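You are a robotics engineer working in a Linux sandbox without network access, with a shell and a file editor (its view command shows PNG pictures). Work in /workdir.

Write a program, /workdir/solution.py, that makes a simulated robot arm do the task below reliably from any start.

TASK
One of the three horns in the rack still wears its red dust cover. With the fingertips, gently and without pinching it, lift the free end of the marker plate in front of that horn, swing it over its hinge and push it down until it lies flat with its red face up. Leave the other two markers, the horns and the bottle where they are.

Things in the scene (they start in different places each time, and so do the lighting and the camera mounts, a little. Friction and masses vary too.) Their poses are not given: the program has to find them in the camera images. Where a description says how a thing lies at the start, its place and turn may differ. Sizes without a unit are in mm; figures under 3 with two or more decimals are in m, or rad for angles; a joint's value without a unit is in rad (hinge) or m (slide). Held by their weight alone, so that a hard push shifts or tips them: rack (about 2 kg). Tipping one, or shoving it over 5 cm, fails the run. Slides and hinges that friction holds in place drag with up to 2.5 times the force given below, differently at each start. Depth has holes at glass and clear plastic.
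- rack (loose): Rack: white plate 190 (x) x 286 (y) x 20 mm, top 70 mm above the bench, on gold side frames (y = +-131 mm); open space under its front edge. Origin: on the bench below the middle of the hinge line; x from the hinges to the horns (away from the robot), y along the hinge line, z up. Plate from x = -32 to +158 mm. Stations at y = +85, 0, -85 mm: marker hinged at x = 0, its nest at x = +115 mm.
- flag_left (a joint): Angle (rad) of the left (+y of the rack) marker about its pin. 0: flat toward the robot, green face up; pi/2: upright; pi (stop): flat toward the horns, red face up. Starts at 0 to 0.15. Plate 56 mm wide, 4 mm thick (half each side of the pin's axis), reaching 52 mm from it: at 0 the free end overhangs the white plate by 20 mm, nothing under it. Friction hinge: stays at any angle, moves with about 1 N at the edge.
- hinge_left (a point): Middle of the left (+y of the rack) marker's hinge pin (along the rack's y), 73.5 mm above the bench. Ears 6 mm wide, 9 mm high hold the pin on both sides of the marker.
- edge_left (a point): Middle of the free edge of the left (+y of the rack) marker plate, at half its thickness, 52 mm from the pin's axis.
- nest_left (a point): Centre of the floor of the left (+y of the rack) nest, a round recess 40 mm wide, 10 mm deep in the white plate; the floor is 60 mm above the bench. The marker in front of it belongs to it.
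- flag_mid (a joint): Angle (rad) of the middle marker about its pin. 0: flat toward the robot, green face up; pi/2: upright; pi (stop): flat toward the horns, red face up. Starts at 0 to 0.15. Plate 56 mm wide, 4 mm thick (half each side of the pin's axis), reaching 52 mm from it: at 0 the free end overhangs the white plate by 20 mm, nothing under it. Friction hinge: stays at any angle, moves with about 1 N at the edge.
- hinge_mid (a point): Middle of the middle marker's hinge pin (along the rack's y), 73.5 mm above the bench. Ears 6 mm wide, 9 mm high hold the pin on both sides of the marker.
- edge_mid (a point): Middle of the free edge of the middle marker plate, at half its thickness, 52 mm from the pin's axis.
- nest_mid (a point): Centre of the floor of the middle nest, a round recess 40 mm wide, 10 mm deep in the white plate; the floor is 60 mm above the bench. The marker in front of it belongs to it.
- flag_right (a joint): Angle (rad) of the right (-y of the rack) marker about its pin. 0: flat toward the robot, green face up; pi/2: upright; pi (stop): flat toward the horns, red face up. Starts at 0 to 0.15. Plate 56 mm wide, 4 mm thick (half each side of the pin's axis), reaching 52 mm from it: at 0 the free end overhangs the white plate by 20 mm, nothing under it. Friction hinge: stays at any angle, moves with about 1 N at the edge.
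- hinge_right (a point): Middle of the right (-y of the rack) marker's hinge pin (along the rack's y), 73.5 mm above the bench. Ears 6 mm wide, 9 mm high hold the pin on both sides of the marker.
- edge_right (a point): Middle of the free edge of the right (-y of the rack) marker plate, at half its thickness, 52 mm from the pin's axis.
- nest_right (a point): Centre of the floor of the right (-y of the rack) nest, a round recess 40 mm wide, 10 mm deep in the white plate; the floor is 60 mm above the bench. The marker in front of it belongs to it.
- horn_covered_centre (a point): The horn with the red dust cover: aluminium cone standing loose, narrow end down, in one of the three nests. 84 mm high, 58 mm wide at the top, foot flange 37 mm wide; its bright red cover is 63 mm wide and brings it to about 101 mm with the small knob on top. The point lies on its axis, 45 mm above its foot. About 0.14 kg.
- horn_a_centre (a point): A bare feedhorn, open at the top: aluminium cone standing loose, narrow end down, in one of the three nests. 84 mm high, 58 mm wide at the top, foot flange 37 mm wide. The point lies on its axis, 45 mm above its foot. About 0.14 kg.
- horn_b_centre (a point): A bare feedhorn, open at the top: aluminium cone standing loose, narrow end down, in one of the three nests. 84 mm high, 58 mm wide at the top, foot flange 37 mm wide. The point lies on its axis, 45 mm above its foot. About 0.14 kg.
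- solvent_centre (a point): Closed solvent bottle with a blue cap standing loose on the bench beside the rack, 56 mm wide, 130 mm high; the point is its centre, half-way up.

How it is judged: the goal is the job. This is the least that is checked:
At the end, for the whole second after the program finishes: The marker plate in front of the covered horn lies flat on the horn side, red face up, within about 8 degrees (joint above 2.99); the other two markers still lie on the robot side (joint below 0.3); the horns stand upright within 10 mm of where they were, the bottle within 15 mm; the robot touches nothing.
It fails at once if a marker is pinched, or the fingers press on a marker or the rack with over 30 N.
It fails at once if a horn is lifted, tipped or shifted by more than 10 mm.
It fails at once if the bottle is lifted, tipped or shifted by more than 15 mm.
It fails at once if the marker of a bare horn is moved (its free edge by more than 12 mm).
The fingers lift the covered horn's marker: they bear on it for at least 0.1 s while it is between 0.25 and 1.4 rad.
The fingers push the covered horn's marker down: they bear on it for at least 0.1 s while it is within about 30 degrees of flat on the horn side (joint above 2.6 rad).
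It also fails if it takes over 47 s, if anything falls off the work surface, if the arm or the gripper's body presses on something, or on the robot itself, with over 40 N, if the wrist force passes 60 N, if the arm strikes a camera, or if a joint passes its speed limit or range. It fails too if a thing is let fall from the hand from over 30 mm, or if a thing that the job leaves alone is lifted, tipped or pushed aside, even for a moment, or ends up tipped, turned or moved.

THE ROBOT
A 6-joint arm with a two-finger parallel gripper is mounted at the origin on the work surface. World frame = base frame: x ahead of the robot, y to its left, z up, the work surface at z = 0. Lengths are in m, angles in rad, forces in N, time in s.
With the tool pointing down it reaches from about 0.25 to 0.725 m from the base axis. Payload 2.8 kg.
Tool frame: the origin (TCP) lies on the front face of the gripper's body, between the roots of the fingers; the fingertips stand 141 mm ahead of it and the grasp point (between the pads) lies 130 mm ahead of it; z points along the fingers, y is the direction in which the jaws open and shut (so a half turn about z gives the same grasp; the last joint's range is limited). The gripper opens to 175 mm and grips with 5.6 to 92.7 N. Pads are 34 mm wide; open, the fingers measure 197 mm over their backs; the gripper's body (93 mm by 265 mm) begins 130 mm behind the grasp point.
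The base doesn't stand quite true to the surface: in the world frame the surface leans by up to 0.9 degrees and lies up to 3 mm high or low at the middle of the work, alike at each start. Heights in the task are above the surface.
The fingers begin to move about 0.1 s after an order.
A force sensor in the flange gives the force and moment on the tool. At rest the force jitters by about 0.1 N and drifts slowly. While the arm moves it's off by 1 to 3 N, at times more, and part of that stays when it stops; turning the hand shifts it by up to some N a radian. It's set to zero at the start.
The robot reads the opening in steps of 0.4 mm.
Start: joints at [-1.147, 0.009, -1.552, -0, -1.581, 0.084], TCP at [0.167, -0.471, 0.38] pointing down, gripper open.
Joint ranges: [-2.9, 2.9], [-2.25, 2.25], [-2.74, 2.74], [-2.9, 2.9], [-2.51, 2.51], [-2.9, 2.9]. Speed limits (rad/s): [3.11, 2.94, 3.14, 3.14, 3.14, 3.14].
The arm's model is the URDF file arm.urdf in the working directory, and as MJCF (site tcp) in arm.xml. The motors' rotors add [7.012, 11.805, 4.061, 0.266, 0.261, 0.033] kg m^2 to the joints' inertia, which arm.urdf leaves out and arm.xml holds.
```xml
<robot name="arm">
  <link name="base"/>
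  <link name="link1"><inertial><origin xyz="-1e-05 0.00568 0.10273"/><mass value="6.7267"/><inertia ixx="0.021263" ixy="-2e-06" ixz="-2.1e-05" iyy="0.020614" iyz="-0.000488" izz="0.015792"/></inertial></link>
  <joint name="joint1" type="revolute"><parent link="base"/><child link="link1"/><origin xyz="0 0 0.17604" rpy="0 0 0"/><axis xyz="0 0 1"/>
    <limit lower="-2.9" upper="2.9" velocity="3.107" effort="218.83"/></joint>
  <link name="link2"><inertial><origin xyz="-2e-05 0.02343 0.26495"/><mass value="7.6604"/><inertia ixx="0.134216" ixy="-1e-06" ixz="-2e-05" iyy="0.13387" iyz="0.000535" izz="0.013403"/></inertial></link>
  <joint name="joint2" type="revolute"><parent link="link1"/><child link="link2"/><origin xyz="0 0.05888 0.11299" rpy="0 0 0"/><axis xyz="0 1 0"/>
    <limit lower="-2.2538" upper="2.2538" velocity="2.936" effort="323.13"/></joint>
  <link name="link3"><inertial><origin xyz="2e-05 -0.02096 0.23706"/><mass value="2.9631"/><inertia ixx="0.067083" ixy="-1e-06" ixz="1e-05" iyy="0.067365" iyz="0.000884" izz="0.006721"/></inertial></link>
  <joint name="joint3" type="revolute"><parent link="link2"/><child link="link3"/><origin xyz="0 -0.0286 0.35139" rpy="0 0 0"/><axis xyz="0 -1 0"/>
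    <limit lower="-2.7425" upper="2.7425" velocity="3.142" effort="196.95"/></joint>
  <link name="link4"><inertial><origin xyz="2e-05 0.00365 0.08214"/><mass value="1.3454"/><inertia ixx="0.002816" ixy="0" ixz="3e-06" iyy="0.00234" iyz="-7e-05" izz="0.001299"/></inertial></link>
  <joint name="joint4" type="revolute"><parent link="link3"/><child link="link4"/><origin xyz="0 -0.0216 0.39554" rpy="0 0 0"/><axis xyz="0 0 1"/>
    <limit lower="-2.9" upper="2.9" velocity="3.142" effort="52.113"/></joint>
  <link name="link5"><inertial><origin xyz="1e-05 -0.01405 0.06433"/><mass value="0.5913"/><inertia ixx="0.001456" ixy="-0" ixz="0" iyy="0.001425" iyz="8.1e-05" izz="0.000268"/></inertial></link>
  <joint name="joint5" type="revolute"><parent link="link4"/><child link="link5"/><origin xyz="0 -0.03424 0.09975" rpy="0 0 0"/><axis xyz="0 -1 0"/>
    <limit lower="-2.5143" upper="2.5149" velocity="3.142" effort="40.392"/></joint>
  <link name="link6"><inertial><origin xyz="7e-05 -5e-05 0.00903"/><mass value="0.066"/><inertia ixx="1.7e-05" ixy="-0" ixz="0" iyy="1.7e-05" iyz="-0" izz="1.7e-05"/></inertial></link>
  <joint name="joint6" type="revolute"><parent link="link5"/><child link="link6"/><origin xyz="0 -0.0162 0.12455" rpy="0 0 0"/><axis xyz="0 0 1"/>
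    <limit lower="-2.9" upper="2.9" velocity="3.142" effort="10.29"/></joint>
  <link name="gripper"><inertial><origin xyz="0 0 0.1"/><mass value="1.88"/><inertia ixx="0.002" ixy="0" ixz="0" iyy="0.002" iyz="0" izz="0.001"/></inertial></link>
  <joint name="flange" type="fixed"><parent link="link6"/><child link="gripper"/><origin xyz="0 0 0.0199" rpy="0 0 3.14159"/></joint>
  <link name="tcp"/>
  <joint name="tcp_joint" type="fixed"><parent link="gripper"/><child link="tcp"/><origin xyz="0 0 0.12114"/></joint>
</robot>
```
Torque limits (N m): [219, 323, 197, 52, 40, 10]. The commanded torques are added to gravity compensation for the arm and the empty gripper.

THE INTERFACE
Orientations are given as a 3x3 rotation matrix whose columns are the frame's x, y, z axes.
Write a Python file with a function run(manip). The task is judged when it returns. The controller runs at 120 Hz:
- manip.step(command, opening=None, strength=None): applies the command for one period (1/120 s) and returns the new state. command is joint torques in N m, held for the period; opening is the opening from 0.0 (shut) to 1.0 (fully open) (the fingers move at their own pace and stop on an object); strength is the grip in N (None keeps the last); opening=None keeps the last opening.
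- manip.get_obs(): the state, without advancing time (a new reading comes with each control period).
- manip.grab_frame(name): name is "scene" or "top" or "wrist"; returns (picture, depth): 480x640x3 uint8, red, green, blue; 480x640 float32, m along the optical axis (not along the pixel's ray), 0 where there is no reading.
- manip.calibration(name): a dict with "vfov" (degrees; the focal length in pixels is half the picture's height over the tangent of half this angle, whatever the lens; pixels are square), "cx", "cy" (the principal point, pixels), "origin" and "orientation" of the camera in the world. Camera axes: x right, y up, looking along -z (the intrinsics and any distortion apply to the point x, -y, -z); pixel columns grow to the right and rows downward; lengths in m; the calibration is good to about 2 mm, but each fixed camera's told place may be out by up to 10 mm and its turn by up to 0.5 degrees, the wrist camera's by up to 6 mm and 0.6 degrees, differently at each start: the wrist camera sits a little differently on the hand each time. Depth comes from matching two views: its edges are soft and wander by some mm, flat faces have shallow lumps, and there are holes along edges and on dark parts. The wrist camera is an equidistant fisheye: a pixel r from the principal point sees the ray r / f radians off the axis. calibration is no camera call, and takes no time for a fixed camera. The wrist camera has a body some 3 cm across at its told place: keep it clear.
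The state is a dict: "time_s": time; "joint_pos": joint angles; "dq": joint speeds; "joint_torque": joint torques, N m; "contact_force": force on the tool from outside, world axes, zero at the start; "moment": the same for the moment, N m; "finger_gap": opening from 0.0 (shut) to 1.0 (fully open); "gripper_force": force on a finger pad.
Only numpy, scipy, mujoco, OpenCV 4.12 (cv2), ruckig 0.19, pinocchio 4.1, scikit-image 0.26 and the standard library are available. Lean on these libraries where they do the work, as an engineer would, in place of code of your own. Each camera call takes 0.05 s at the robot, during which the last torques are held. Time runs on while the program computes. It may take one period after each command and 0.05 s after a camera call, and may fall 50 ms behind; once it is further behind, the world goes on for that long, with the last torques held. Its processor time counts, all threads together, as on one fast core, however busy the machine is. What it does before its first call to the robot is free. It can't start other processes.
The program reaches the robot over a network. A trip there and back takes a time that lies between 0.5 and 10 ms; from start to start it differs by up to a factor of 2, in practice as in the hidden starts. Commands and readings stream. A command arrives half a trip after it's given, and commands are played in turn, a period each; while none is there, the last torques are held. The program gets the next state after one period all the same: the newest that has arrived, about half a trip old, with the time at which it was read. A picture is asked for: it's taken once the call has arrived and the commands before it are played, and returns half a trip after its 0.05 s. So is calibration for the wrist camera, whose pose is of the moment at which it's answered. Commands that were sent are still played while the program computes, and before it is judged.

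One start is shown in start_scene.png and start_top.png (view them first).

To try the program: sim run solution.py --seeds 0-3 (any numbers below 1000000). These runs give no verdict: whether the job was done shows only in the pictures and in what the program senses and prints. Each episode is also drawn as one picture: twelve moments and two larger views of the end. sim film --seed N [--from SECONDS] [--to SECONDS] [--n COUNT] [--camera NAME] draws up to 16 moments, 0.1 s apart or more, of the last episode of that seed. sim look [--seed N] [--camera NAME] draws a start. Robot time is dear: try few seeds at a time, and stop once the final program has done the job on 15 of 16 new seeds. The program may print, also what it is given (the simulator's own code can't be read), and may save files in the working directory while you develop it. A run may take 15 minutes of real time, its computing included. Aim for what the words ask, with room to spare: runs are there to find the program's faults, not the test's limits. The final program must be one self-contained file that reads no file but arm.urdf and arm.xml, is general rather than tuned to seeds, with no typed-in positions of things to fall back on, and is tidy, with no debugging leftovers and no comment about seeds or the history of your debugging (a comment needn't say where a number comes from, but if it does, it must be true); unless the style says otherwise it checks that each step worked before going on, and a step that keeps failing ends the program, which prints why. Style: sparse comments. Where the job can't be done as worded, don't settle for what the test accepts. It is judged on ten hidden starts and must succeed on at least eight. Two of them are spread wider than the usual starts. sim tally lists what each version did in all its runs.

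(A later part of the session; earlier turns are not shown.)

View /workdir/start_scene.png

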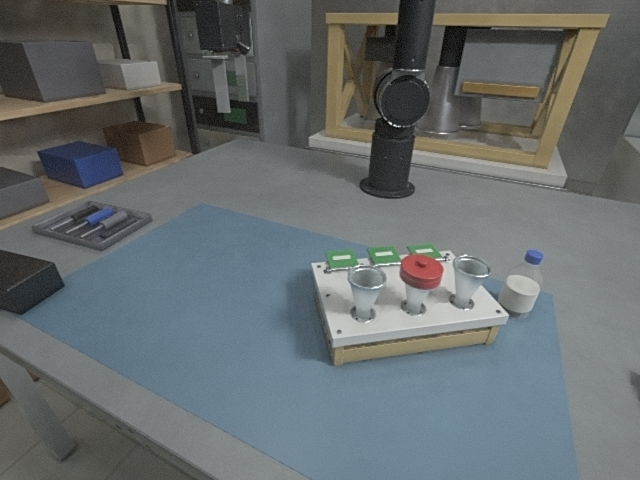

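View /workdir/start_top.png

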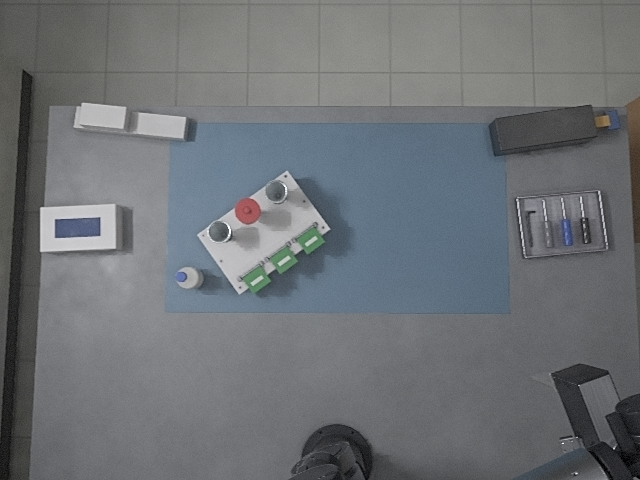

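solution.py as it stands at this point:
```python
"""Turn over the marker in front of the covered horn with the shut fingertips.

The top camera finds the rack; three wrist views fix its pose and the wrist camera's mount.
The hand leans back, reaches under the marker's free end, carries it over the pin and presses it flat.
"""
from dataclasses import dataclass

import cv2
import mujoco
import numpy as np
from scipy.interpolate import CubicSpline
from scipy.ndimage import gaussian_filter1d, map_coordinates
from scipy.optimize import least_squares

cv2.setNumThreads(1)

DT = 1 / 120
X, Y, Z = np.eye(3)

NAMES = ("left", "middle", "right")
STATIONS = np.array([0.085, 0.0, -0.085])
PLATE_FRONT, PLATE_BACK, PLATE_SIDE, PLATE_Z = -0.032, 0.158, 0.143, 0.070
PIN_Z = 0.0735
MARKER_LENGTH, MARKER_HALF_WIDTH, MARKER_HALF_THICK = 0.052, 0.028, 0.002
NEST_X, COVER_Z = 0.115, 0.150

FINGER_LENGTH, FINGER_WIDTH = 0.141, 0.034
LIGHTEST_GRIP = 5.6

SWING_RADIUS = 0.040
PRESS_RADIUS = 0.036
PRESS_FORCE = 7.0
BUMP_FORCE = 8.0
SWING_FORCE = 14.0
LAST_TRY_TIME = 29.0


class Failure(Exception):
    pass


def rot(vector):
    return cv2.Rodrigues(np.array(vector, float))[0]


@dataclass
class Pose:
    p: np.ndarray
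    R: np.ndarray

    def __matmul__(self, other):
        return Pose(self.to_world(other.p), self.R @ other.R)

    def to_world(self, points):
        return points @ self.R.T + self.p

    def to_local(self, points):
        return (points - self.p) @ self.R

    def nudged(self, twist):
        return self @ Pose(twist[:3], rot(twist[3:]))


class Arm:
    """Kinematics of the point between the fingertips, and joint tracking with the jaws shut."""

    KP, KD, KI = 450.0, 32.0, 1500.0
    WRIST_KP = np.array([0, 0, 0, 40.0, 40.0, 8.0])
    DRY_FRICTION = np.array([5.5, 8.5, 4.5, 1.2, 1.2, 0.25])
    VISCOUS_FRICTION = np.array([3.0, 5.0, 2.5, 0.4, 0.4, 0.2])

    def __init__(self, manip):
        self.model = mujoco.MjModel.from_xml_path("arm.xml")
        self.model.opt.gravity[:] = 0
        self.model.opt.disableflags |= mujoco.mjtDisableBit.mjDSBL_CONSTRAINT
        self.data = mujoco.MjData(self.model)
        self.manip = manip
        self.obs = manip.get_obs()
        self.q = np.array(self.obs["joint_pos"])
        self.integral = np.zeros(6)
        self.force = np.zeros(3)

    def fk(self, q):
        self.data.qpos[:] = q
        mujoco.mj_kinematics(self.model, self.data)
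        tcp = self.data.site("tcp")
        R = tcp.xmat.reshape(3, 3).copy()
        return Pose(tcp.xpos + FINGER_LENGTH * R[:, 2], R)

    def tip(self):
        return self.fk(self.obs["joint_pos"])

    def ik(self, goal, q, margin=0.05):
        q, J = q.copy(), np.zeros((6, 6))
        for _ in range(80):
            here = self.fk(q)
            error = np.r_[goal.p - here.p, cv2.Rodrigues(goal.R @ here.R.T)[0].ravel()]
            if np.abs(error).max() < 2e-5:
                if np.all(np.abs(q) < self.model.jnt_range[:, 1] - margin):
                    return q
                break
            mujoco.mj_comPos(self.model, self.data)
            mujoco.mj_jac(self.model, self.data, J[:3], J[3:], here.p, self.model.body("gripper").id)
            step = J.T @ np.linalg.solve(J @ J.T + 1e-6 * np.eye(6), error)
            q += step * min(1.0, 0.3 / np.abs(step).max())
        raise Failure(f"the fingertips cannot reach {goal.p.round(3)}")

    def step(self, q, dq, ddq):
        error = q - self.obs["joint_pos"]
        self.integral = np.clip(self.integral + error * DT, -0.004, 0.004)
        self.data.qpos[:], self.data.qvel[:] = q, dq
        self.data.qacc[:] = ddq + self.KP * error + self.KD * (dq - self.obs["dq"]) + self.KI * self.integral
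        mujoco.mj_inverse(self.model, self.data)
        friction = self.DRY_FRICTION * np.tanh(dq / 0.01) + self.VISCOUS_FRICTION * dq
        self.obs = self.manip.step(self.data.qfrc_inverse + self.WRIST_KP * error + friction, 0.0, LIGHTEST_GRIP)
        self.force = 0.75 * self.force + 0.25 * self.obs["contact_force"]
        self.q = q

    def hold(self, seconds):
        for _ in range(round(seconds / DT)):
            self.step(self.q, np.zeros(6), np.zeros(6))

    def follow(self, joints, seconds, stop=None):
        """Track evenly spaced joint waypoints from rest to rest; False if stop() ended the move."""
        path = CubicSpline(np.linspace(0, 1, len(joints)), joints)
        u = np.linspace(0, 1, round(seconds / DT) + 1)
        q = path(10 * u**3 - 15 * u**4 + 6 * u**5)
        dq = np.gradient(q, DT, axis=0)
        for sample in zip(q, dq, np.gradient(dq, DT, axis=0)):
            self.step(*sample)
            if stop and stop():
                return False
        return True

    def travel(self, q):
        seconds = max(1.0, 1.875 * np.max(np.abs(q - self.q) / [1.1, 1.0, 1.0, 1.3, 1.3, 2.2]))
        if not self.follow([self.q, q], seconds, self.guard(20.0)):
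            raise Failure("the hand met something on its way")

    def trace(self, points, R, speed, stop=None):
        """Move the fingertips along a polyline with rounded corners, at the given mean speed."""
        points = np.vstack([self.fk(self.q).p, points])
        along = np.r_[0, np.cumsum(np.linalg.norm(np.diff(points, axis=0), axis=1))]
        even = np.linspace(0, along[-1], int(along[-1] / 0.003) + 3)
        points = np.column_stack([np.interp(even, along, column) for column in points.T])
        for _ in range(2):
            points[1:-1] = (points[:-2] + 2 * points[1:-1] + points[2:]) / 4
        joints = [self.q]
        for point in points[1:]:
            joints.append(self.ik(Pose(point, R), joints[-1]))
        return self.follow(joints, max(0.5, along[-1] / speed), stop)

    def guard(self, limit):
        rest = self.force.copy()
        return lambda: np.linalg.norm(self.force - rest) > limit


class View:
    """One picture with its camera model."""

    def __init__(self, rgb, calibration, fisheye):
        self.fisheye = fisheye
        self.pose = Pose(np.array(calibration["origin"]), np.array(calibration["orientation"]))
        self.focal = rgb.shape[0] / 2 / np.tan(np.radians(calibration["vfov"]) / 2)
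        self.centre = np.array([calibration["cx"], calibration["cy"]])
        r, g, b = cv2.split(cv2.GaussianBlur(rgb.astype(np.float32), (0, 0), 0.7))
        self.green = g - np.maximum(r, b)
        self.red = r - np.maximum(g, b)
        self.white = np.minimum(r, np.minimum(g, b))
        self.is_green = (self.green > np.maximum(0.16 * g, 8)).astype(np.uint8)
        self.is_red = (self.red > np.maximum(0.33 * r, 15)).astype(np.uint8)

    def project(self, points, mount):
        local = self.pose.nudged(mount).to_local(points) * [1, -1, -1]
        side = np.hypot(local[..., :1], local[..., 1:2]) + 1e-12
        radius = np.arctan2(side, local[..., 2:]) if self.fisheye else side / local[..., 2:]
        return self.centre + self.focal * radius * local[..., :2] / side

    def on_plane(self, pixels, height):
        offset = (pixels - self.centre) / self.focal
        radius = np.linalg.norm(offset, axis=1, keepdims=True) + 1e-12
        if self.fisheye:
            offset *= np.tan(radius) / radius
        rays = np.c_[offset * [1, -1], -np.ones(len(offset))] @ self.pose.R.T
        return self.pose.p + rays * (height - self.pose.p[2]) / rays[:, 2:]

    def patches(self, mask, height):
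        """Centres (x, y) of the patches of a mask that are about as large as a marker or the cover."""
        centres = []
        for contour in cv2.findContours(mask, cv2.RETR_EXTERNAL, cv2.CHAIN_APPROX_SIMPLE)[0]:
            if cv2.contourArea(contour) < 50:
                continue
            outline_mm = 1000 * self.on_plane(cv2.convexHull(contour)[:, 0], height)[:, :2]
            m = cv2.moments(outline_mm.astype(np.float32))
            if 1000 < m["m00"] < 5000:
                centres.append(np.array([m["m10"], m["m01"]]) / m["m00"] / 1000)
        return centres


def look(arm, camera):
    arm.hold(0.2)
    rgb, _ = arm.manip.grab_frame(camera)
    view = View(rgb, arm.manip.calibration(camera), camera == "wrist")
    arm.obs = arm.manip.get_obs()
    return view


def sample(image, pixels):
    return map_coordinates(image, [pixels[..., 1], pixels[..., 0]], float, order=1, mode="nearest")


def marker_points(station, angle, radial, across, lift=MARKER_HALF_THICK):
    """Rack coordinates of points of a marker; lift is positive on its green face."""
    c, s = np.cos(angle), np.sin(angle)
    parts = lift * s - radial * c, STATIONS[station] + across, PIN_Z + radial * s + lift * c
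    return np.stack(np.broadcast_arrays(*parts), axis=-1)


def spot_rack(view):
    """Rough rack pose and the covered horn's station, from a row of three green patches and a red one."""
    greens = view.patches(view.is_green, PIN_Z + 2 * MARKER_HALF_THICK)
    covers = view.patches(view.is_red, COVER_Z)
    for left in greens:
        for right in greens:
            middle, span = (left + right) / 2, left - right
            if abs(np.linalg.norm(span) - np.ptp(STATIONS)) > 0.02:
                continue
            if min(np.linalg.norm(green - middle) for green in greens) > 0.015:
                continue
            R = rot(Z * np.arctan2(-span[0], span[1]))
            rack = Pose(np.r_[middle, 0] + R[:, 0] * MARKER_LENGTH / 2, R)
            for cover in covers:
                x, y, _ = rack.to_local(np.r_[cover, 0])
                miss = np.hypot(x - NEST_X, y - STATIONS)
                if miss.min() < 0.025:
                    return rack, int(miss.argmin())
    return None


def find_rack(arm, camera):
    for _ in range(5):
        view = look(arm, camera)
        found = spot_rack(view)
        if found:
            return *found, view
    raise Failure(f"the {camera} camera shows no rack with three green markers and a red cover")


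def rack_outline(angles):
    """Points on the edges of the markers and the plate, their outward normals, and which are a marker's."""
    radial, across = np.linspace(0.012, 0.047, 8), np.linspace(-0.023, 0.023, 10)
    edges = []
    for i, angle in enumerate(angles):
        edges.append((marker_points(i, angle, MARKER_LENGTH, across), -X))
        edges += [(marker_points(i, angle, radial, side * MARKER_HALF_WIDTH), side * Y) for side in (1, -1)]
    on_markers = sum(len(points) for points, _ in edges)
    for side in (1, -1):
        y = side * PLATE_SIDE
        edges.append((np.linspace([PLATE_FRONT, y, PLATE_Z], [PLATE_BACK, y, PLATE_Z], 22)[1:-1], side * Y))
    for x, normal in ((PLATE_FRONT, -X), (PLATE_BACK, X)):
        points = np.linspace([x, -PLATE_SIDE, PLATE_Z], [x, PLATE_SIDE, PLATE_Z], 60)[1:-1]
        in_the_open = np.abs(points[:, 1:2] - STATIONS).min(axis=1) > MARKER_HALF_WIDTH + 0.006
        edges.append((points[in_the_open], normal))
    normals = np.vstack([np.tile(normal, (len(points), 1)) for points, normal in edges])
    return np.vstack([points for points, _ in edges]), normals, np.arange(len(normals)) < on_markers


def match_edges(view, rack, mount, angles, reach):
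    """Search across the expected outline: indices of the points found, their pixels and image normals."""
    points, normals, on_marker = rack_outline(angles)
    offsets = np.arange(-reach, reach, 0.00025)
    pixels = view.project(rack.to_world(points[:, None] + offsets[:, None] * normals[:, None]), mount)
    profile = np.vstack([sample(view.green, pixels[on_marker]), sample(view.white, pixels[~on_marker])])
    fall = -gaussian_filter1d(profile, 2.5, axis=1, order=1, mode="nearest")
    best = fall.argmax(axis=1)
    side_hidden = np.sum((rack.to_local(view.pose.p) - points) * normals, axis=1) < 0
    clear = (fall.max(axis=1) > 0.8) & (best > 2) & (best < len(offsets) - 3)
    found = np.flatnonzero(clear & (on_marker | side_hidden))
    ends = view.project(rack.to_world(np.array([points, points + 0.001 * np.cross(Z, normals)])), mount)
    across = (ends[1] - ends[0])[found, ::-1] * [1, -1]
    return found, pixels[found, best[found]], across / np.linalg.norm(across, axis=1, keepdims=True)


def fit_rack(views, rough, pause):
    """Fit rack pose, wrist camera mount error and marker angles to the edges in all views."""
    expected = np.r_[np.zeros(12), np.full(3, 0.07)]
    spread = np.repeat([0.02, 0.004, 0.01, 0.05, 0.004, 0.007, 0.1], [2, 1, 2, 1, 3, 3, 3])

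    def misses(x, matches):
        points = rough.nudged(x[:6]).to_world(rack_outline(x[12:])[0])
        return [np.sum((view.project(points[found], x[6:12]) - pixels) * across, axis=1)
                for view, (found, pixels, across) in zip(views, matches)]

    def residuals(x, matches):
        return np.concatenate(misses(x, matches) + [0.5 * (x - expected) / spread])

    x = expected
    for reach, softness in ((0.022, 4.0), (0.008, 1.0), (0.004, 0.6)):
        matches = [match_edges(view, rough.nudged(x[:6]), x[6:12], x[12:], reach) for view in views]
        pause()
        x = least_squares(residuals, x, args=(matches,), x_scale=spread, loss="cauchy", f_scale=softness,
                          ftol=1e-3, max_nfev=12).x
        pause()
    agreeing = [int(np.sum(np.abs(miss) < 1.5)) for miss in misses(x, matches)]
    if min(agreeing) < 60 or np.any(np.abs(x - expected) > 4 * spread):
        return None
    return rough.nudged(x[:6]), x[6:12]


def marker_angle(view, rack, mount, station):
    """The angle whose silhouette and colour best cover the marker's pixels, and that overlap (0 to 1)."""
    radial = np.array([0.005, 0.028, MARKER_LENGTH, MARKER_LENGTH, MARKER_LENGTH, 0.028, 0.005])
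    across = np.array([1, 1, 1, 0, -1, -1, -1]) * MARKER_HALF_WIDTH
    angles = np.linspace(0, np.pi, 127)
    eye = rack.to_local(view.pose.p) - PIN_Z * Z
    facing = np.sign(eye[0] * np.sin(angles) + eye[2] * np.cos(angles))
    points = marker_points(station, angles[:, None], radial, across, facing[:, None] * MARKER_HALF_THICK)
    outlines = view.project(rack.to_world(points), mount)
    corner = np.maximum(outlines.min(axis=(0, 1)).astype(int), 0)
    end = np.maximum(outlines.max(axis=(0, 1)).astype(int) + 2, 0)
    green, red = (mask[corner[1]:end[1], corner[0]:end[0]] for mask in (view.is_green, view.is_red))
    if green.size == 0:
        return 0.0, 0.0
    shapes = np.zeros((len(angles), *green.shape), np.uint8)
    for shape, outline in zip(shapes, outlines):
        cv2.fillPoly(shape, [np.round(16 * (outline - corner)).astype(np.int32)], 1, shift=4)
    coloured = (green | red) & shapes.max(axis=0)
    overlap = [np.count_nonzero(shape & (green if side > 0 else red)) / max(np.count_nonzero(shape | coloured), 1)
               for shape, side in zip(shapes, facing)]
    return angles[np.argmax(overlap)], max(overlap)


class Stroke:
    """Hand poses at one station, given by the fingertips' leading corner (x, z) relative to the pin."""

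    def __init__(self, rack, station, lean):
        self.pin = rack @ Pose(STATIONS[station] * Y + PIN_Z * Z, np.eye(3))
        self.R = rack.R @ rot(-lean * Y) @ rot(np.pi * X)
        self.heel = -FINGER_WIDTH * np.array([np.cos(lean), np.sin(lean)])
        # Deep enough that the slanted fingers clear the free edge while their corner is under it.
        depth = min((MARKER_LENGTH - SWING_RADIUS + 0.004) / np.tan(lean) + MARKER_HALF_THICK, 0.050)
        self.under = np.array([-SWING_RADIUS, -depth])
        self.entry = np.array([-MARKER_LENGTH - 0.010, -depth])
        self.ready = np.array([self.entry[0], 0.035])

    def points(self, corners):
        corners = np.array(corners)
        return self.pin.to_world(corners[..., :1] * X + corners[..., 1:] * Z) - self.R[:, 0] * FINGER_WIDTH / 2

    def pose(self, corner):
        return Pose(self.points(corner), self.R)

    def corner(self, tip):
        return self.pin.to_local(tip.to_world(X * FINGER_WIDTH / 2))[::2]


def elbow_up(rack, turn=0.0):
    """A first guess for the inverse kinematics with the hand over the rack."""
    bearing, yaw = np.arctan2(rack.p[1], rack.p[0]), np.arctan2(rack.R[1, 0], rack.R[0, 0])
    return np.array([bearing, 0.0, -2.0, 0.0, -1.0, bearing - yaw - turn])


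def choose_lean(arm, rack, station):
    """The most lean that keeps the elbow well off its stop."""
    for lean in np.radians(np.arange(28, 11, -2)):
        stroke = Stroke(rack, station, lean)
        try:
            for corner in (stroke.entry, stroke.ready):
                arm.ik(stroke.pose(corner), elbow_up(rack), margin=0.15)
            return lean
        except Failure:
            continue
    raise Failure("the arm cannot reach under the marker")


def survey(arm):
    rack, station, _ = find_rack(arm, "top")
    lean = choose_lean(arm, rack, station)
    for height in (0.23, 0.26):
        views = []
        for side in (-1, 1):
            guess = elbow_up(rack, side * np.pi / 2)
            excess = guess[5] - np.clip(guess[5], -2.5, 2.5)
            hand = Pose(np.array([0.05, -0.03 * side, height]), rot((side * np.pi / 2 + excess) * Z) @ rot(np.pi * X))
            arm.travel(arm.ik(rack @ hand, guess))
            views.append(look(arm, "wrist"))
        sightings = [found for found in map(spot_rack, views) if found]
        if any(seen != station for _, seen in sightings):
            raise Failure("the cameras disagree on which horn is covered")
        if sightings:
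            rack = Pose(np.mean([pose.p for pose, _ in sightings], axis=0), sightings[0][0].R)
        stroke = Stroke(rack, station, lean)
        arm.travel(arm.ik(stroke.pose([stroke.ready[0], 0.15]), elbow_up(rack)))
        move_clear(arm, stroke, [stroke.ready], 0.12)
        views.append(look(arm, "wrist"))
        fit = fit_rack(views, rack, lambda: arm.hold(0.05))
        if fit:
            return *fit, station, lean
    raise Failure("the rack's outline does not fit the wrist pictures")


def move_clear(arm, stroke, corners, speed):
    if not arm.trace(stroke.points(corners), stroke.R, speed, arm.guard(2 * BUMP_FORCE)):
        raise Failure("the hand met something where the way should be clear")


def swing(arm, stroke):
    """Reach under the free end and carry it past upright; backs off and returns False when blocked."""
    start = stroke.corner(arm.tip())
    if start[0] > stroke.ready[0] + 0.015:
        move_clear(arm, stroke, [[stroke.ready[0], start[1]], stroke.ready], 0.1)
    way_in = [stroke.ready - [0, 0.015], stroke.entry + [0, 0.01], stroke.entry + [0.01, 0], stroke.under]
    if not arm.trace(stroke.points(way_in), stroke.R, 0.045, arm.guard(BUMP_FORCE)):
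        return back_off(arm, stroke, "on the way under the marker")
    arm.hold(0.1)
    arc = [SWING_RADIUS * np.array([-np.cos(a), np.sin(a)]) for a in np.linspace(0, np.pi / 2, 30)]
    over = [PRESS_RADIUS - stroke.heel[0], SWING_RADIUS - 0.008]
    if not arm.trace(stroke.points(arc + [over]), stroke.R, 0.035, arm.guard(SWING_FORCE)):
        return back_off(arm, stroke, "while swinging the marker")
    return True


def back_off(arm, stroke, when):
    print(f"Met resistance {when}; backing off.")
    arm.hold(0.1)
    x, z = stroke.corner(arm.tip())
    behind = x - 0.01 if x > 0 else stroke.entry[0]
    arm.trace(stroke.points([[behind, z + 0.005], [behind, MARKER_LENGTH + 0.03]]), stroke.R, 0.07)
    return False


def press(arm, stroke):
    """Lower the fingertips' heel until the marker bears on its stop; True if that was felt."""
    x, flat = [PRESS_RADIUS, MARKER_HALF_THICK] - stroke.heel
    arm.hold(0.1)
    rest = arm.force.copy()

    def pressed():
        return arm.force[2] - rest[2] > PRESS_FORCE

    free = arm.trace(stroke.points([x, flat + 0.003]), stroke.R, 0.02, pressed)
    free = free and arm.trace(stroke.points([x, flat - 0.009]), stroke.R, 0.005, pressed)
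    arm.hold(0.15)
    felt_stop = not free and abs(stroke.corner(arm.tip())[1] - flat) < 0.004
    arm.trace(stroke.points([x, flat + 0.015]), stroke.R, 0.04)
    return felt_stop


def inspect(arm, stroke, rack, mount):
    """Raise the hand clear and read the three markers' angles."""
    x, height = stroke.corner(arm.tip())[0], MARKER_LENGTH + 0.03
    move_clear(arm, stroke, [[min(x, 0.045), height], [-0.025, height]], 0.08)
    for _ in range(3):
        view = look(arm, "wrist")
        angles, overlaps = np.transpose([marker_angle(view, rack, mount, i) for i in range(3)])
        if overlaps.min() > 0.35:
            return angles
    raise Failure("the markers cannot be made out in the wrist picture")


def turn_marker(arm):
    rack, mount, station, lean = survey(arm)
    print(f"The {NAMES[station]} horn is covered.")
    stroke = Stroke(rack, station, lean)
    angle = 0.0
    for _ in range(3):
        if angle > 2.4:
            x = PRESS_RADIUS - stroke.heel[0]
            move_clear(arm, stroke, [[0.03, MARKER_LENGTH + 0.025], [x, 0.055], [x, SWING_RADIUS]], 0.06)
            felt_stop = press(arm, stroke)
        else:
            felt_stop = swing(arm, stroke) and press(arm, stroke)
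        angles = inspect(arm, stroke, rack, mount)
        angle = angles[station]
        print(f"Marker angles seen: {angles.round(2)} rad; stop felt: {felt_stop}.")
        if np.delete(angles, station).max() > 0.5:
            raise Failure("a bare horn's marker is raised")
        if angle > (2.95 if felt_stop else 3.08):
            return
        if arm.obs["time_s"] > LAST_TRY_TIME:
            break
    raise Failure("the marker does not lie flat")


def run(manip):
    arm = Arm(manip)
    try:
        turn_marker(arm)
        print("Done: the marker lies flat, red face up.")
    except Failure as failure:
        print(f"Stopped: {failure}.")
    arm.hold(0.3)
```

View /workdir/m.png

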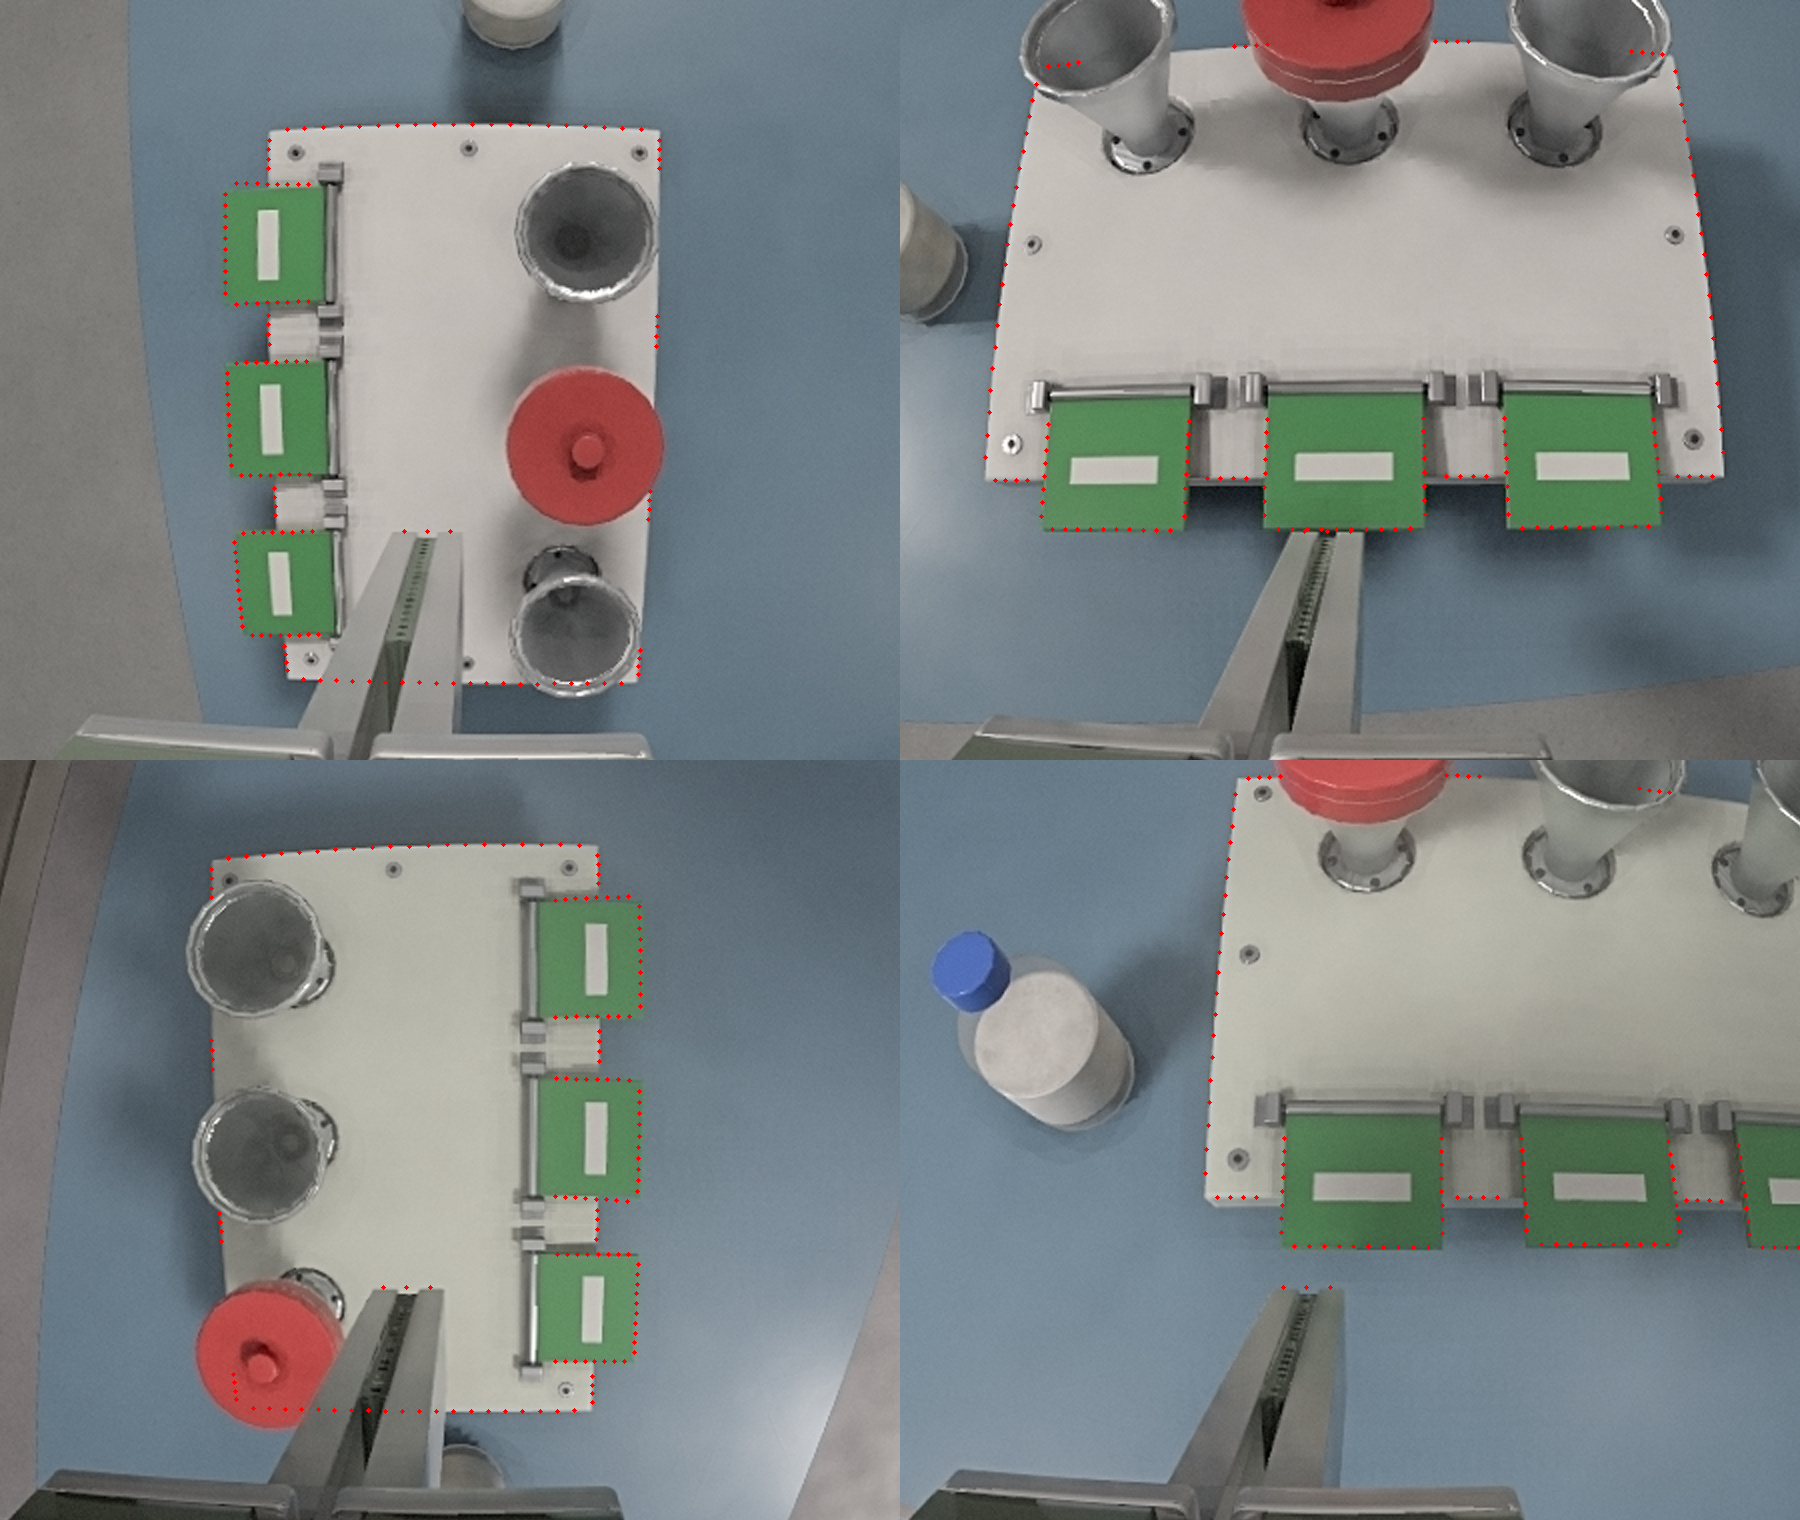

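```bash
cd /workdir; python - <<'E'
s=open('solution.py').read()
s=s.replace('''    start = stroke.corner(arm.tip())
    if start[0] > stroke.ready[0] + 0.015:
        move_clear(arm, stroke, [[stroke.ready[0], start[1]], stroke.ready], 0.1)
''','')
s=s.replace('''    """Raise the hand clear and read the three markers' angles."""
    x, height = stroke.corner(arm.tip())[0], MARKER_LENGTH + 0.03
    move_clear(arm, stroke, [[min(x, 0.045), height], [-0.025, height]], 0.08)''','''    """Draw the hand back over the marker's reach and read the three markers' angles."""
    x, height = stroke.corner(arm.tip())[0], MARKER_LENGTH + 0.03
    move_clear(arm, stroke, [[min(x, 0.055), height], [min(x, -0.04), height], stroke.ready], 0.09)''')
s=s.replace("[5.5, 8.5, 4.5, 1.2, 1.2, 0.25]","[6.0, 9.0, 5.0, 1.3, 1.3, 0.26]").replace("[3.0, 5.0, 2.5, 0.4, 0.4, 0.2]","[4.0, 5.0, 2.0, 0.4, 0.4, 0.25]")
open('solution.py','w').write(s)
E
cat > tail.py <<'E'

import pickle,time
_L=[];_E=[];_S={};_F=[]
_step=Arm.step
def _st(self,q,dq,ddq):
    o=self.obs;_L.append((o,q));_step(self,q,dq,ddq)
Arm.step=_st
def _wrap(n):
    f=globals()[n]
    def g(arm,*a):
        _E.append((n,arm.obs['time_s']));r=f(arm,*a)
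        if n=='survey': _S['s']=(r[0].p,r[0].R)+tuple(r[1:])
        return r
    globals()[n]=g
for _n in ('survey','swing','press','inspect'):_wrap(_n)
_vi=View.__init__
def _v(s,*a): _F.append(a);_vi(s,*a)
View.__init__=_v
_run=run
def run(m):
    _run(m)
    sc=m.grab_frame('scene')[0]
    s=_S.get('s');tag='%d_%d'%tuple(s[0][:2]*1000) if s else 'fail%d'%(time.time()*1000)
    print('tag',tag)
    pickle.dump(dict(L=_L,E=_E,s=s,F=_F,sc=sc),open('data/r_%s.pkl'%tag,'wb'))
E
cat > an.py <<'E'
from solution import *
import pickle,sys
np.set_printoptions(precision=1,suppress=True,linewidth=170)
class M:
    def get_obs(s): return dict(joint_pos=np.zeros(6))
a=Arm(M())
d=pickle.load(open('data/r_%s.pkl'%sys.argv[1],'rb'));p,R,mount,st,lean=d['s'];k=Stroke(Pose(p,R),st,lean);print(d['E'],np.degrees(lean),'flat',(0.002-k.heel[1])*1000)
t0=[t for n,t in d['E'] if n=='swing'][0]
L=[l for l in d['L'] if l[0]['time_s']>t0-1];f0=L[0][0]['contact_force']
for o,q in L[::int(sys.argv[2])]:
    t=a.fk(o['joint_pos']);c=k.corner(t)*1000
    print('%.2f'%o['time_s'],c,'r %.1f'%np.hypot(*c),'err',(t.p-a.fk(q).p)@R*1000,'F',(o['contact_force']-f0)@R,'%.3f %.1f'%(o['finger_gap'],o['gripper_force']))
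E
cat solution.py tail.py > dev.py; sim run dev.py --seeds 2 | tee out.txt; python an.py $(grep -oP 'tag \K\S+' out.txt) 14
```

```text
seed 2: ran (21.86 s, 0.05 s of it while the program computed)
  peaks (forces smoothed over 0.04 s; joint_speed as a share of its limit): {'wrist_N': 10.79, 'joint_speed': 0.7}
  printed:
    The middle horn is covered.
    Marker angles seen: [0.05 3.14 0.07] rad; stop felt: True.
    Done: the marker lies flat, red face up.
    tag 507_-125
seed 2 drawn, picture: /workdir/pics/film_7_2.png
1 run
[('survey', 0.0), ('swing', 8.85), ('press', 15.4583), ('inspect', 17.7167)] 28.0 flat 17.962033134720286
7.86 [-62.5  67.7] r 92.1 err [0.  0.3 0. ] F [0. 0. 0.] 0.002 0.0
7.97 [-62.3  48.4] r 79.0 err [0.1 0.2 0.1] F [ 0.8  0.5 -0.4] 0.002 0.0
8.09 [-62.3  38.4] r 73.2 err [ 0.1 -0.   0.1] F [0.8 1.  0.4] 0.002 0.0
8.21 [-62.3  36.5] r 72.2 err [ 0.1 -0.2  0.3] F [1.3 0.6 0.6] 0.002 0.0
8.32 [-62.3  36.5] r 72.2 err [ 0.1 -0.2  0.3] F [1.  0.7 0.5] 0.002 0.0
8.52 [-62.3  36.5] r 72.2 err [ 0.1 -0.2  0.3] F [1.1 0.6 0.5] 0.002 0.0
8.68 [-62.3  36.5] r 72.2 err [ 0.1 -0.2  0.3] F [1.2 0.6 0.5] 0.002 0.0
8.80 [-62.3  36.5] r 72.2 err [ 0.1 -0.2  0.3] F [1.  0.6 0.4] 0.002 0.0
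8.92 [-62.3  36.5] r 72.2 err [ 0.1 -0.3  0.3] F [1.1 0.6 0.8] 0.002 0.0
9.03 [-62.9  34.5] r 71.8 err [-0.6 -0.1 -1. ] F [ 0.4  0.8 -0.2] 0.002 0.0
9.15 [-62.7  32.7] r 70.7 err [-0.5  0.1 -0.8] F [ 1.1 -0.1 -0.9] 0.002 0.0
9.27 [-62.1  29.8] r 68.9 err [ 0.1 -0.2  0.1] F [1.2 0.6 0.1] 0.002 0.0
9.38 [-62.1  24.1] r 66.6 err [ 0.  -0.3  0.1] F [0.5 0.6 1. ] 0.002 0.0
9.50 [-61.9  16.8] r 64.2 err [0.1 0.1 0. ] F [1.2 0.1 0.3] 0.002 0.0
9.62 [-62.    8.1] r 62.5 err [0.  0.1 0. ] F [0.9 0.5 0.5] 0.002 0.0
9.73 [-62.   -1.5] r 62.0 err [ 0.   0.1 -0. ] F [1.4 0.1 0.1] 0.002 0.0
9.85 [-62.  -11.3] r 63.0 err [0.  0.1 0. ] F [1.3 0.7 0.3] 0.002 0.0
9.97 [-61.7 -20.7] r 65.1 err [-0.1 -0.  -0.1] F [0.1 0.2 0.7] 0.002 0.0
10.08 [-57.  -27.6] r 63.3 err [-0.2 -0.4 -0.4] F [1.6 0.5 0.9] 0.002 0.0
10.20 [-51.6 -31.7] r 60.5 err [-0.3 -0.5 -0.3] F [ 0.6  0.2 -0.2] 0.002 0.0
10.32 [-46.1 -32.1] r 56.2 err [-0.  -0.2 -0. ] F [ 1.5  0.5 -0.4] 0.002 0.0
10.43 [-42.5 -32.2] r 53.3 err [-0.  -0.  -0.1] F [0.9 0.4 0.3] 0.002 0.0
10.55 [-40.6 -32.2] r 51.8 err [-0.1 -0.  -0.1] F [ 0.8  0.7 -0.2] 0.002 0.0
10.67 [-40.4 -32.4] r 51.8 err [-0.4 -0.1 -0.3] F [ 0.7  0.8 -0.4] 0.002 0.0
10.78 [-40.4 -32.4] r 51.8 err [-0.4 -0.1 -0.3] F [0.9 0.8 0. ] 0.002 0.0
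10.90 [-40.4 -32.4] r 51.8 err [-0.4 -0.1 -0.3] F [1.1 0.6 0.2] 0.002 0.0
11.02 [-40.4 -32.4] r 51.8 err [-0.4 -0.1 -0.4] F [0.8 0.4 0.2] 0.002 0.0
11.13 [-40.4 -32.4] r 51.7 err [-0.4  0.1 -0.7] F [ 0.9  0.6 -0.1] 0.002 0.0
11.25 [-39.5 -31.2] r 50.3 err [ 0.5  0.  -0.1] F [0.2 0.7 0. ] 0.002 0.0
11.37 [-38.7 -29.4] r 48.6 err [1.3 0.  0.6] F [ 0.9  0.2 -0.1] 0.002 0.0
11.48 [-39.  -27.9] r 48.0 err [1.  0.4 0.6] F [ 1.   0.4 -0.3] 0.002 0.0
11.60 [-39.2 -25.9] r 47.0 err [0.8 0.7 0.5] F [ 0.9  0.8 -0.4] 0.002 0.0
11.72 [-39.4 -23.4] r 45.8 err [0.7 0.6 0.4] F [1.8 0.7 0.2] 0.002 0.0
11.83 [-39.6 -20.3] r 44.5 err [0.4 0.2 0.3] F [1.5 0.4 0.1] 0.002 0.0
11.95 [-39.8 -16.7] r 43.2 err [0.2 0.1 0.1] F [ 1.4  0.6 -0.4] 0.002 0.6
12.07 [-40.6 -12.8] r 42.6 err [-0.6  0.2 -0.5] F [ 1.2  0.7 -2. ] 0.002 0.6
12.18 [-40.5  -7.7] r 41.2 err [-0.4  0.1 -0.3] F [ 1.3  1.2 -1.6] 0.002 0.6
12.30 [-40.3  -2.1] r 40.3 err [-0.3  0.1 -0.2] F [ 1.1  0.7 -1.2] 0.002 0.6
12.42 [-39.9   4. ] r 40.1 err [-0.2  0.1 -0.1] F [ 0.4  0.5 -1.7] 0.002 0.6
12.53 [-38.6  10.3] r 39.9 err [-0.1  0.2 -0. ] F [ 0.5  0.3 -1.9] 0.002 0.6
12.65 [-36.2  16.9] r 39.9 err [-0.   0.3  0.1] F [ 0.3  0.3 -1. ] 0.002 0.6
12.77 [-32.7  22.9] r 39.9 err [-0.1  0.3 -0. ] F [ 0.4  0.9 -1.5] 0.002 0.6
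12.88 [-28.   28.4] r 39.9 err [-0.1  0.3 -0. ] F [ 0.3  1.6 -1.4] 0.002 0.6
13.00 [-22.2  33.1] r 39.9 err [-0.1  0.2 -0.1] F [-0.   0.7 -2. ] 0.002 0.7
13.12 [-15.8  36.6] r 39.8 err [-0.4  0.2 -0.2] F [-1.3  0.9 -0. ] 0.002 1.0
13.23 [-9.1 38.8] r 39.8 err [-1.   0.2 -0.2] F [-1.6  1.1  1.2] 0.002 1.0
13.35 [-1.  39.8] r 39.8 err [-0.4  0.2  0.1] F [-0.8  0.8  0.9] 0.002 1.0
13.47 [ 6.8 39.4] r 39.9 err [0.1 0.2 0.2] F [-0.8  0.9  1.3] 0.002 0.9
13.58 [13.3 37.9] r 40.2 err [-0.6  0.3 -0.4] F [-1.4 -0.1 -1.1] 0.002 0.9
13.70 [20.  36.8] r 41.9 err [-0.8  0.3 -0.6] F [-1.3 -0.  -0.5] 0.002 0.8
13.82 [27.  36.4] r 45.3 err [-0.4  0.3 -0.3] F [-1.   0.3  0. ] 0.002 0.7
13.93 [33.5 35.9] r 49.1 err [ 0.   0.2 -0. ] F [-0.5  0.9  0. ] 0.002 0.7
14.05 [39.4 35.4] r 53.0 err [0.2 0.2 0.1] F [-0.4  1.   0.6] 0.002 0.5
14.17 [44.8 34.9] r 56.8 err [0.5 0.1 0.3] F [0.7 0.6 1.2] 0.002 0.5
14.28 [49.3 34.3] r 60.0 err [0.3 0.2 0.2] F [-0.7  0.8  0.4] 0.002 0.6
14.40 [53.2 33.7] r 63.0 err [0.2 0.2 0.1] F [-0.3  0.5  0.7] 0.002 0.6
14.52 [56.6 33.2] r 65.6 err [0.1 0.2 0.1] F [-0.7  0.6  0.2] 0.002 0.6
14.63 [59.  32.6] r 67.4 err [-0.3  0.3 -0.2] F [-1.3  1.1  1.3] 0.002 0.9
14.75 [61.4 32.3] r 69.4 err [-0.2  0.3 -0.2] F [-0.7  0.7  1. ] 0.002 0.8
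14.87 [63.2 32.2] r 70.9 err [-0.2  0.3 -0.1] F [-1.   0.6  1.2] 0.002 0.8
14.98 [64.3 32. ] r 71.8 err [-0.3  0.3 -0.2] F [-1.3  0.7  1.3] 0.002 0.8
15.10 [64.8 31.7] r 72.1 err [-0.6  0.4 -0.3] F [-1.7  1.3  1.2] 0.002 0.7
15.22 [64.9 31.5] r 72.2 err [-0.9  0.3 -0.5] F [-1.3  1.2  1.3] 0.002 0.7
15.33 [64.9 31.4] r 72.1 err [-1.1  0.4 -0.5] F [-1.3  1.   1.4] 0.002 0.8
15.45 [64.9 31.4] r 72.1 err [-1.1  0.3 -0.5] F [-0.8  1.4  1.5] 0.002 0.6
15.57 [65.2 31.5] r 72.4 err [-0.9  0.3 -0.4] F [-0.8  1.5  1.3] 0.002 0.4
15.68 [67.3 31.9] r 74.5 err [ 1.3 -0.2  0.7] F [-0.2  1.2  1.8] 0.002 0.7
15.80 [68.4 29.3] r 74.5 err [ 2.5 -0.4  1.6] F [1.1 2.6 2.8] 0.002 0.8
15.92 [68.8 25.4] r 73.3 err [ 2.8 -0.7  1.8] F [2.1 2.  2.4] 0.002 0.8
16.03 [68.2 22.7] r 71.9 err [ 2.2 -0.8  1.4] F [2.2 0.4 2.3] 0.002 0.8
16.15 [68.1 22.6] r 71.7 err [ 2.1 -0.7  1.5] F [2.1 0.6 2.3] 0.002 0.7
16.27 [68.1 22.6] r 71.7 err [ 2.1 -0.7  1.6] F [2.2 0.6 2.4] 0.002 0.7
16.38 [68.  22.4] r 71.6 err [ 2.  -0.7  1.5] F [2.4 0.5 3. ] 0.002 0.8
16.50 [67.5 21.8] r 70.9 err [ 1.5 -0.7  1.2] F [3.1 0.5 2.5] 0.002 0.8
16.62 [66.9 21. ] r 70.2 err [ 1.  -0.6  0.8] F [2.1 0.9 2.1] 0.002 0.8
16.73 [66.3 19.8] r 69.2 err [ 0.3 -0.5  0.2] F [2.7 0.1 2.3] 0.002 0.9
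16.85 [65.7 18.6] r 68.3 err [-0.3 -0.4 -0.3] F [2.9 0.1 2.2] 0.002 0.9
16.97 [65.3 17.7] r 67.7 err [-0.7 -0.4 -0.4] F [2.2 0.4 5.2] 0.002 2.4
17.08 [65.4 17.3] r 67.7 err [-0.6 -0.4 -0.1] F [-0.6  1.6 10.8] 0.002 5.6
17.20 [65.4 17.3] r 67.7 err [-0.6 -0.4 -0.1] F [-0.6  1.4 11. ] 0.002 5.3
17.32 [65.4 17.6] r 67.7 err [-0.6 -0.4 -0.8] F [0.9 1.2 3.6] 0.002 1.8
17.43 [64.4 21.7] r 67.9 err [-1.7  0.1 -2. ] F [ 0.9  0.6 -1.4] 0.002 0.0
17.55 [65.  28.7] r 71.1 err [-1.   0.4 -1.3] F [1.2 0.9 0.5] 0.002 0.0
17.67 [65.4 31.9] r 72.8 err [-0.6  0.6 -0.9] F [1.1 0.6 0.4] 0.002 0.0
17.78 [65.4 32. ] r 72.8 err [-0.6  0.6 -1. ] F [1.2 0.6 0.1] 0.002 0.0
17.90 [65.5 33.1] r 73.4 err [-0.3  0.6 -0.8] F [ 0.9  0.5 -0.6] 0.002 0.0
18.02 [65.2 37. ] r 75.0 err [0.1 0.9 0.1] F [ 1.3 -0.3  0.1] 0.002 0.0
18.13 [64.  42.9] r 77.0 err [0.2 0.7 0.2] F [ 1.5  1.2 -0.6] 0.002 0.0
18.25 [61.9 51.7] r 80.7 err [0.1 0.4 0.1] F [ 1.6  1.2 -0.2] 0.002 0.0
18.37 [59.2 63.6] r 86.9 err [0.1 0.1 0.1] F [1.2 0.5 0.1] 0.002 0.0
18.48 [55.9 78.2] r 96.1 err [ 0.1 -0.1  0.2] F [ 2.5  1.2 -0.5] 0.002 0.0
18.60 [41.  81.6] r 91.3 err [-0.6 -0.9 -0.4] F [ 0.5  0.5 -2.1] 0.002 0.0
18.72 [22.6 82.2] r 85.3 err [-0.2 -1.3  0.3] F [ 2.1  1.  -0.1] 0.002 0.0
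18.83 [ 3.1 82.2] r 82.3 err [-0.1 -0.8  0.2] F [ 2.4  1.3 -0.2] 0.002 0.0
18.95 [-16.3  82.2] r 83.8 err [-0.1 -0.6  0.2] F [ 1.6  1.5 -0.1] 0.002 0.0
19.07 [-34.7  82.1] r 89.1 err [-0.  -0.4  0.2] F [ 0.2  0.4 -0.3] 0.002 0.0
19.18 [-45.6  70.8] r 84.2 err [-0.8 -0.  -0.9] F [ 1.7  0.6 -2.2] 0.002 0.0
19.30 [-51.5  58.7] r 78.1 err [-0.8 -0.  -0.3] F [1.4 0.8 0.3] 0.002 0.0
19.42 [-56.   48.8] r 74.3 err [-0.5 -0.  -0.1] F [ 1.1  0.4 -0.7] 0.002 0.0
19.53 [-59.1  41.7] r 72.4 err [-0.3 -0.1 -0.1] F [1.  0.5 0.1] 0.002 0.0
19.65 [-61.2  37.3] r 71.6 err [-0.3 -0.2 -0.1] F [1.3 0.7 0.1] 0.002 0.0
19.77 [-62.   35.3] r 71.4 err [-0.2 -0.3 -0.1] F [1.8 0.7 0.4] 0.002 0.0
19.88 [-62.3  34.9] r 71.4 err [-0.3 -0.2 -0.1] F [1.3 0.7 0.5] 0.002 0.0
20.00 [-62.3  34.9] r 71.4 err [-0.3 -0.2 -0.1] F [1.7 0.9 0.1] 0.002 0.0
20.19 [-62.3  34.9] r 71.4 err [-0.3 -0.2 -0.1] F [1.6 0.8 0.1] 0.002 0.0
20.31 [-62.4  34.9] r 71.4 err [-0.4 -0.3 -0.1] F [1.6 0.6 0.4] 0.002 0.0
20.43 [-62.4  34.9] r 71.5 err [-0.4 -0.4 -0.1] F [1.5 0.8 0.4] 0.002 0.0
```

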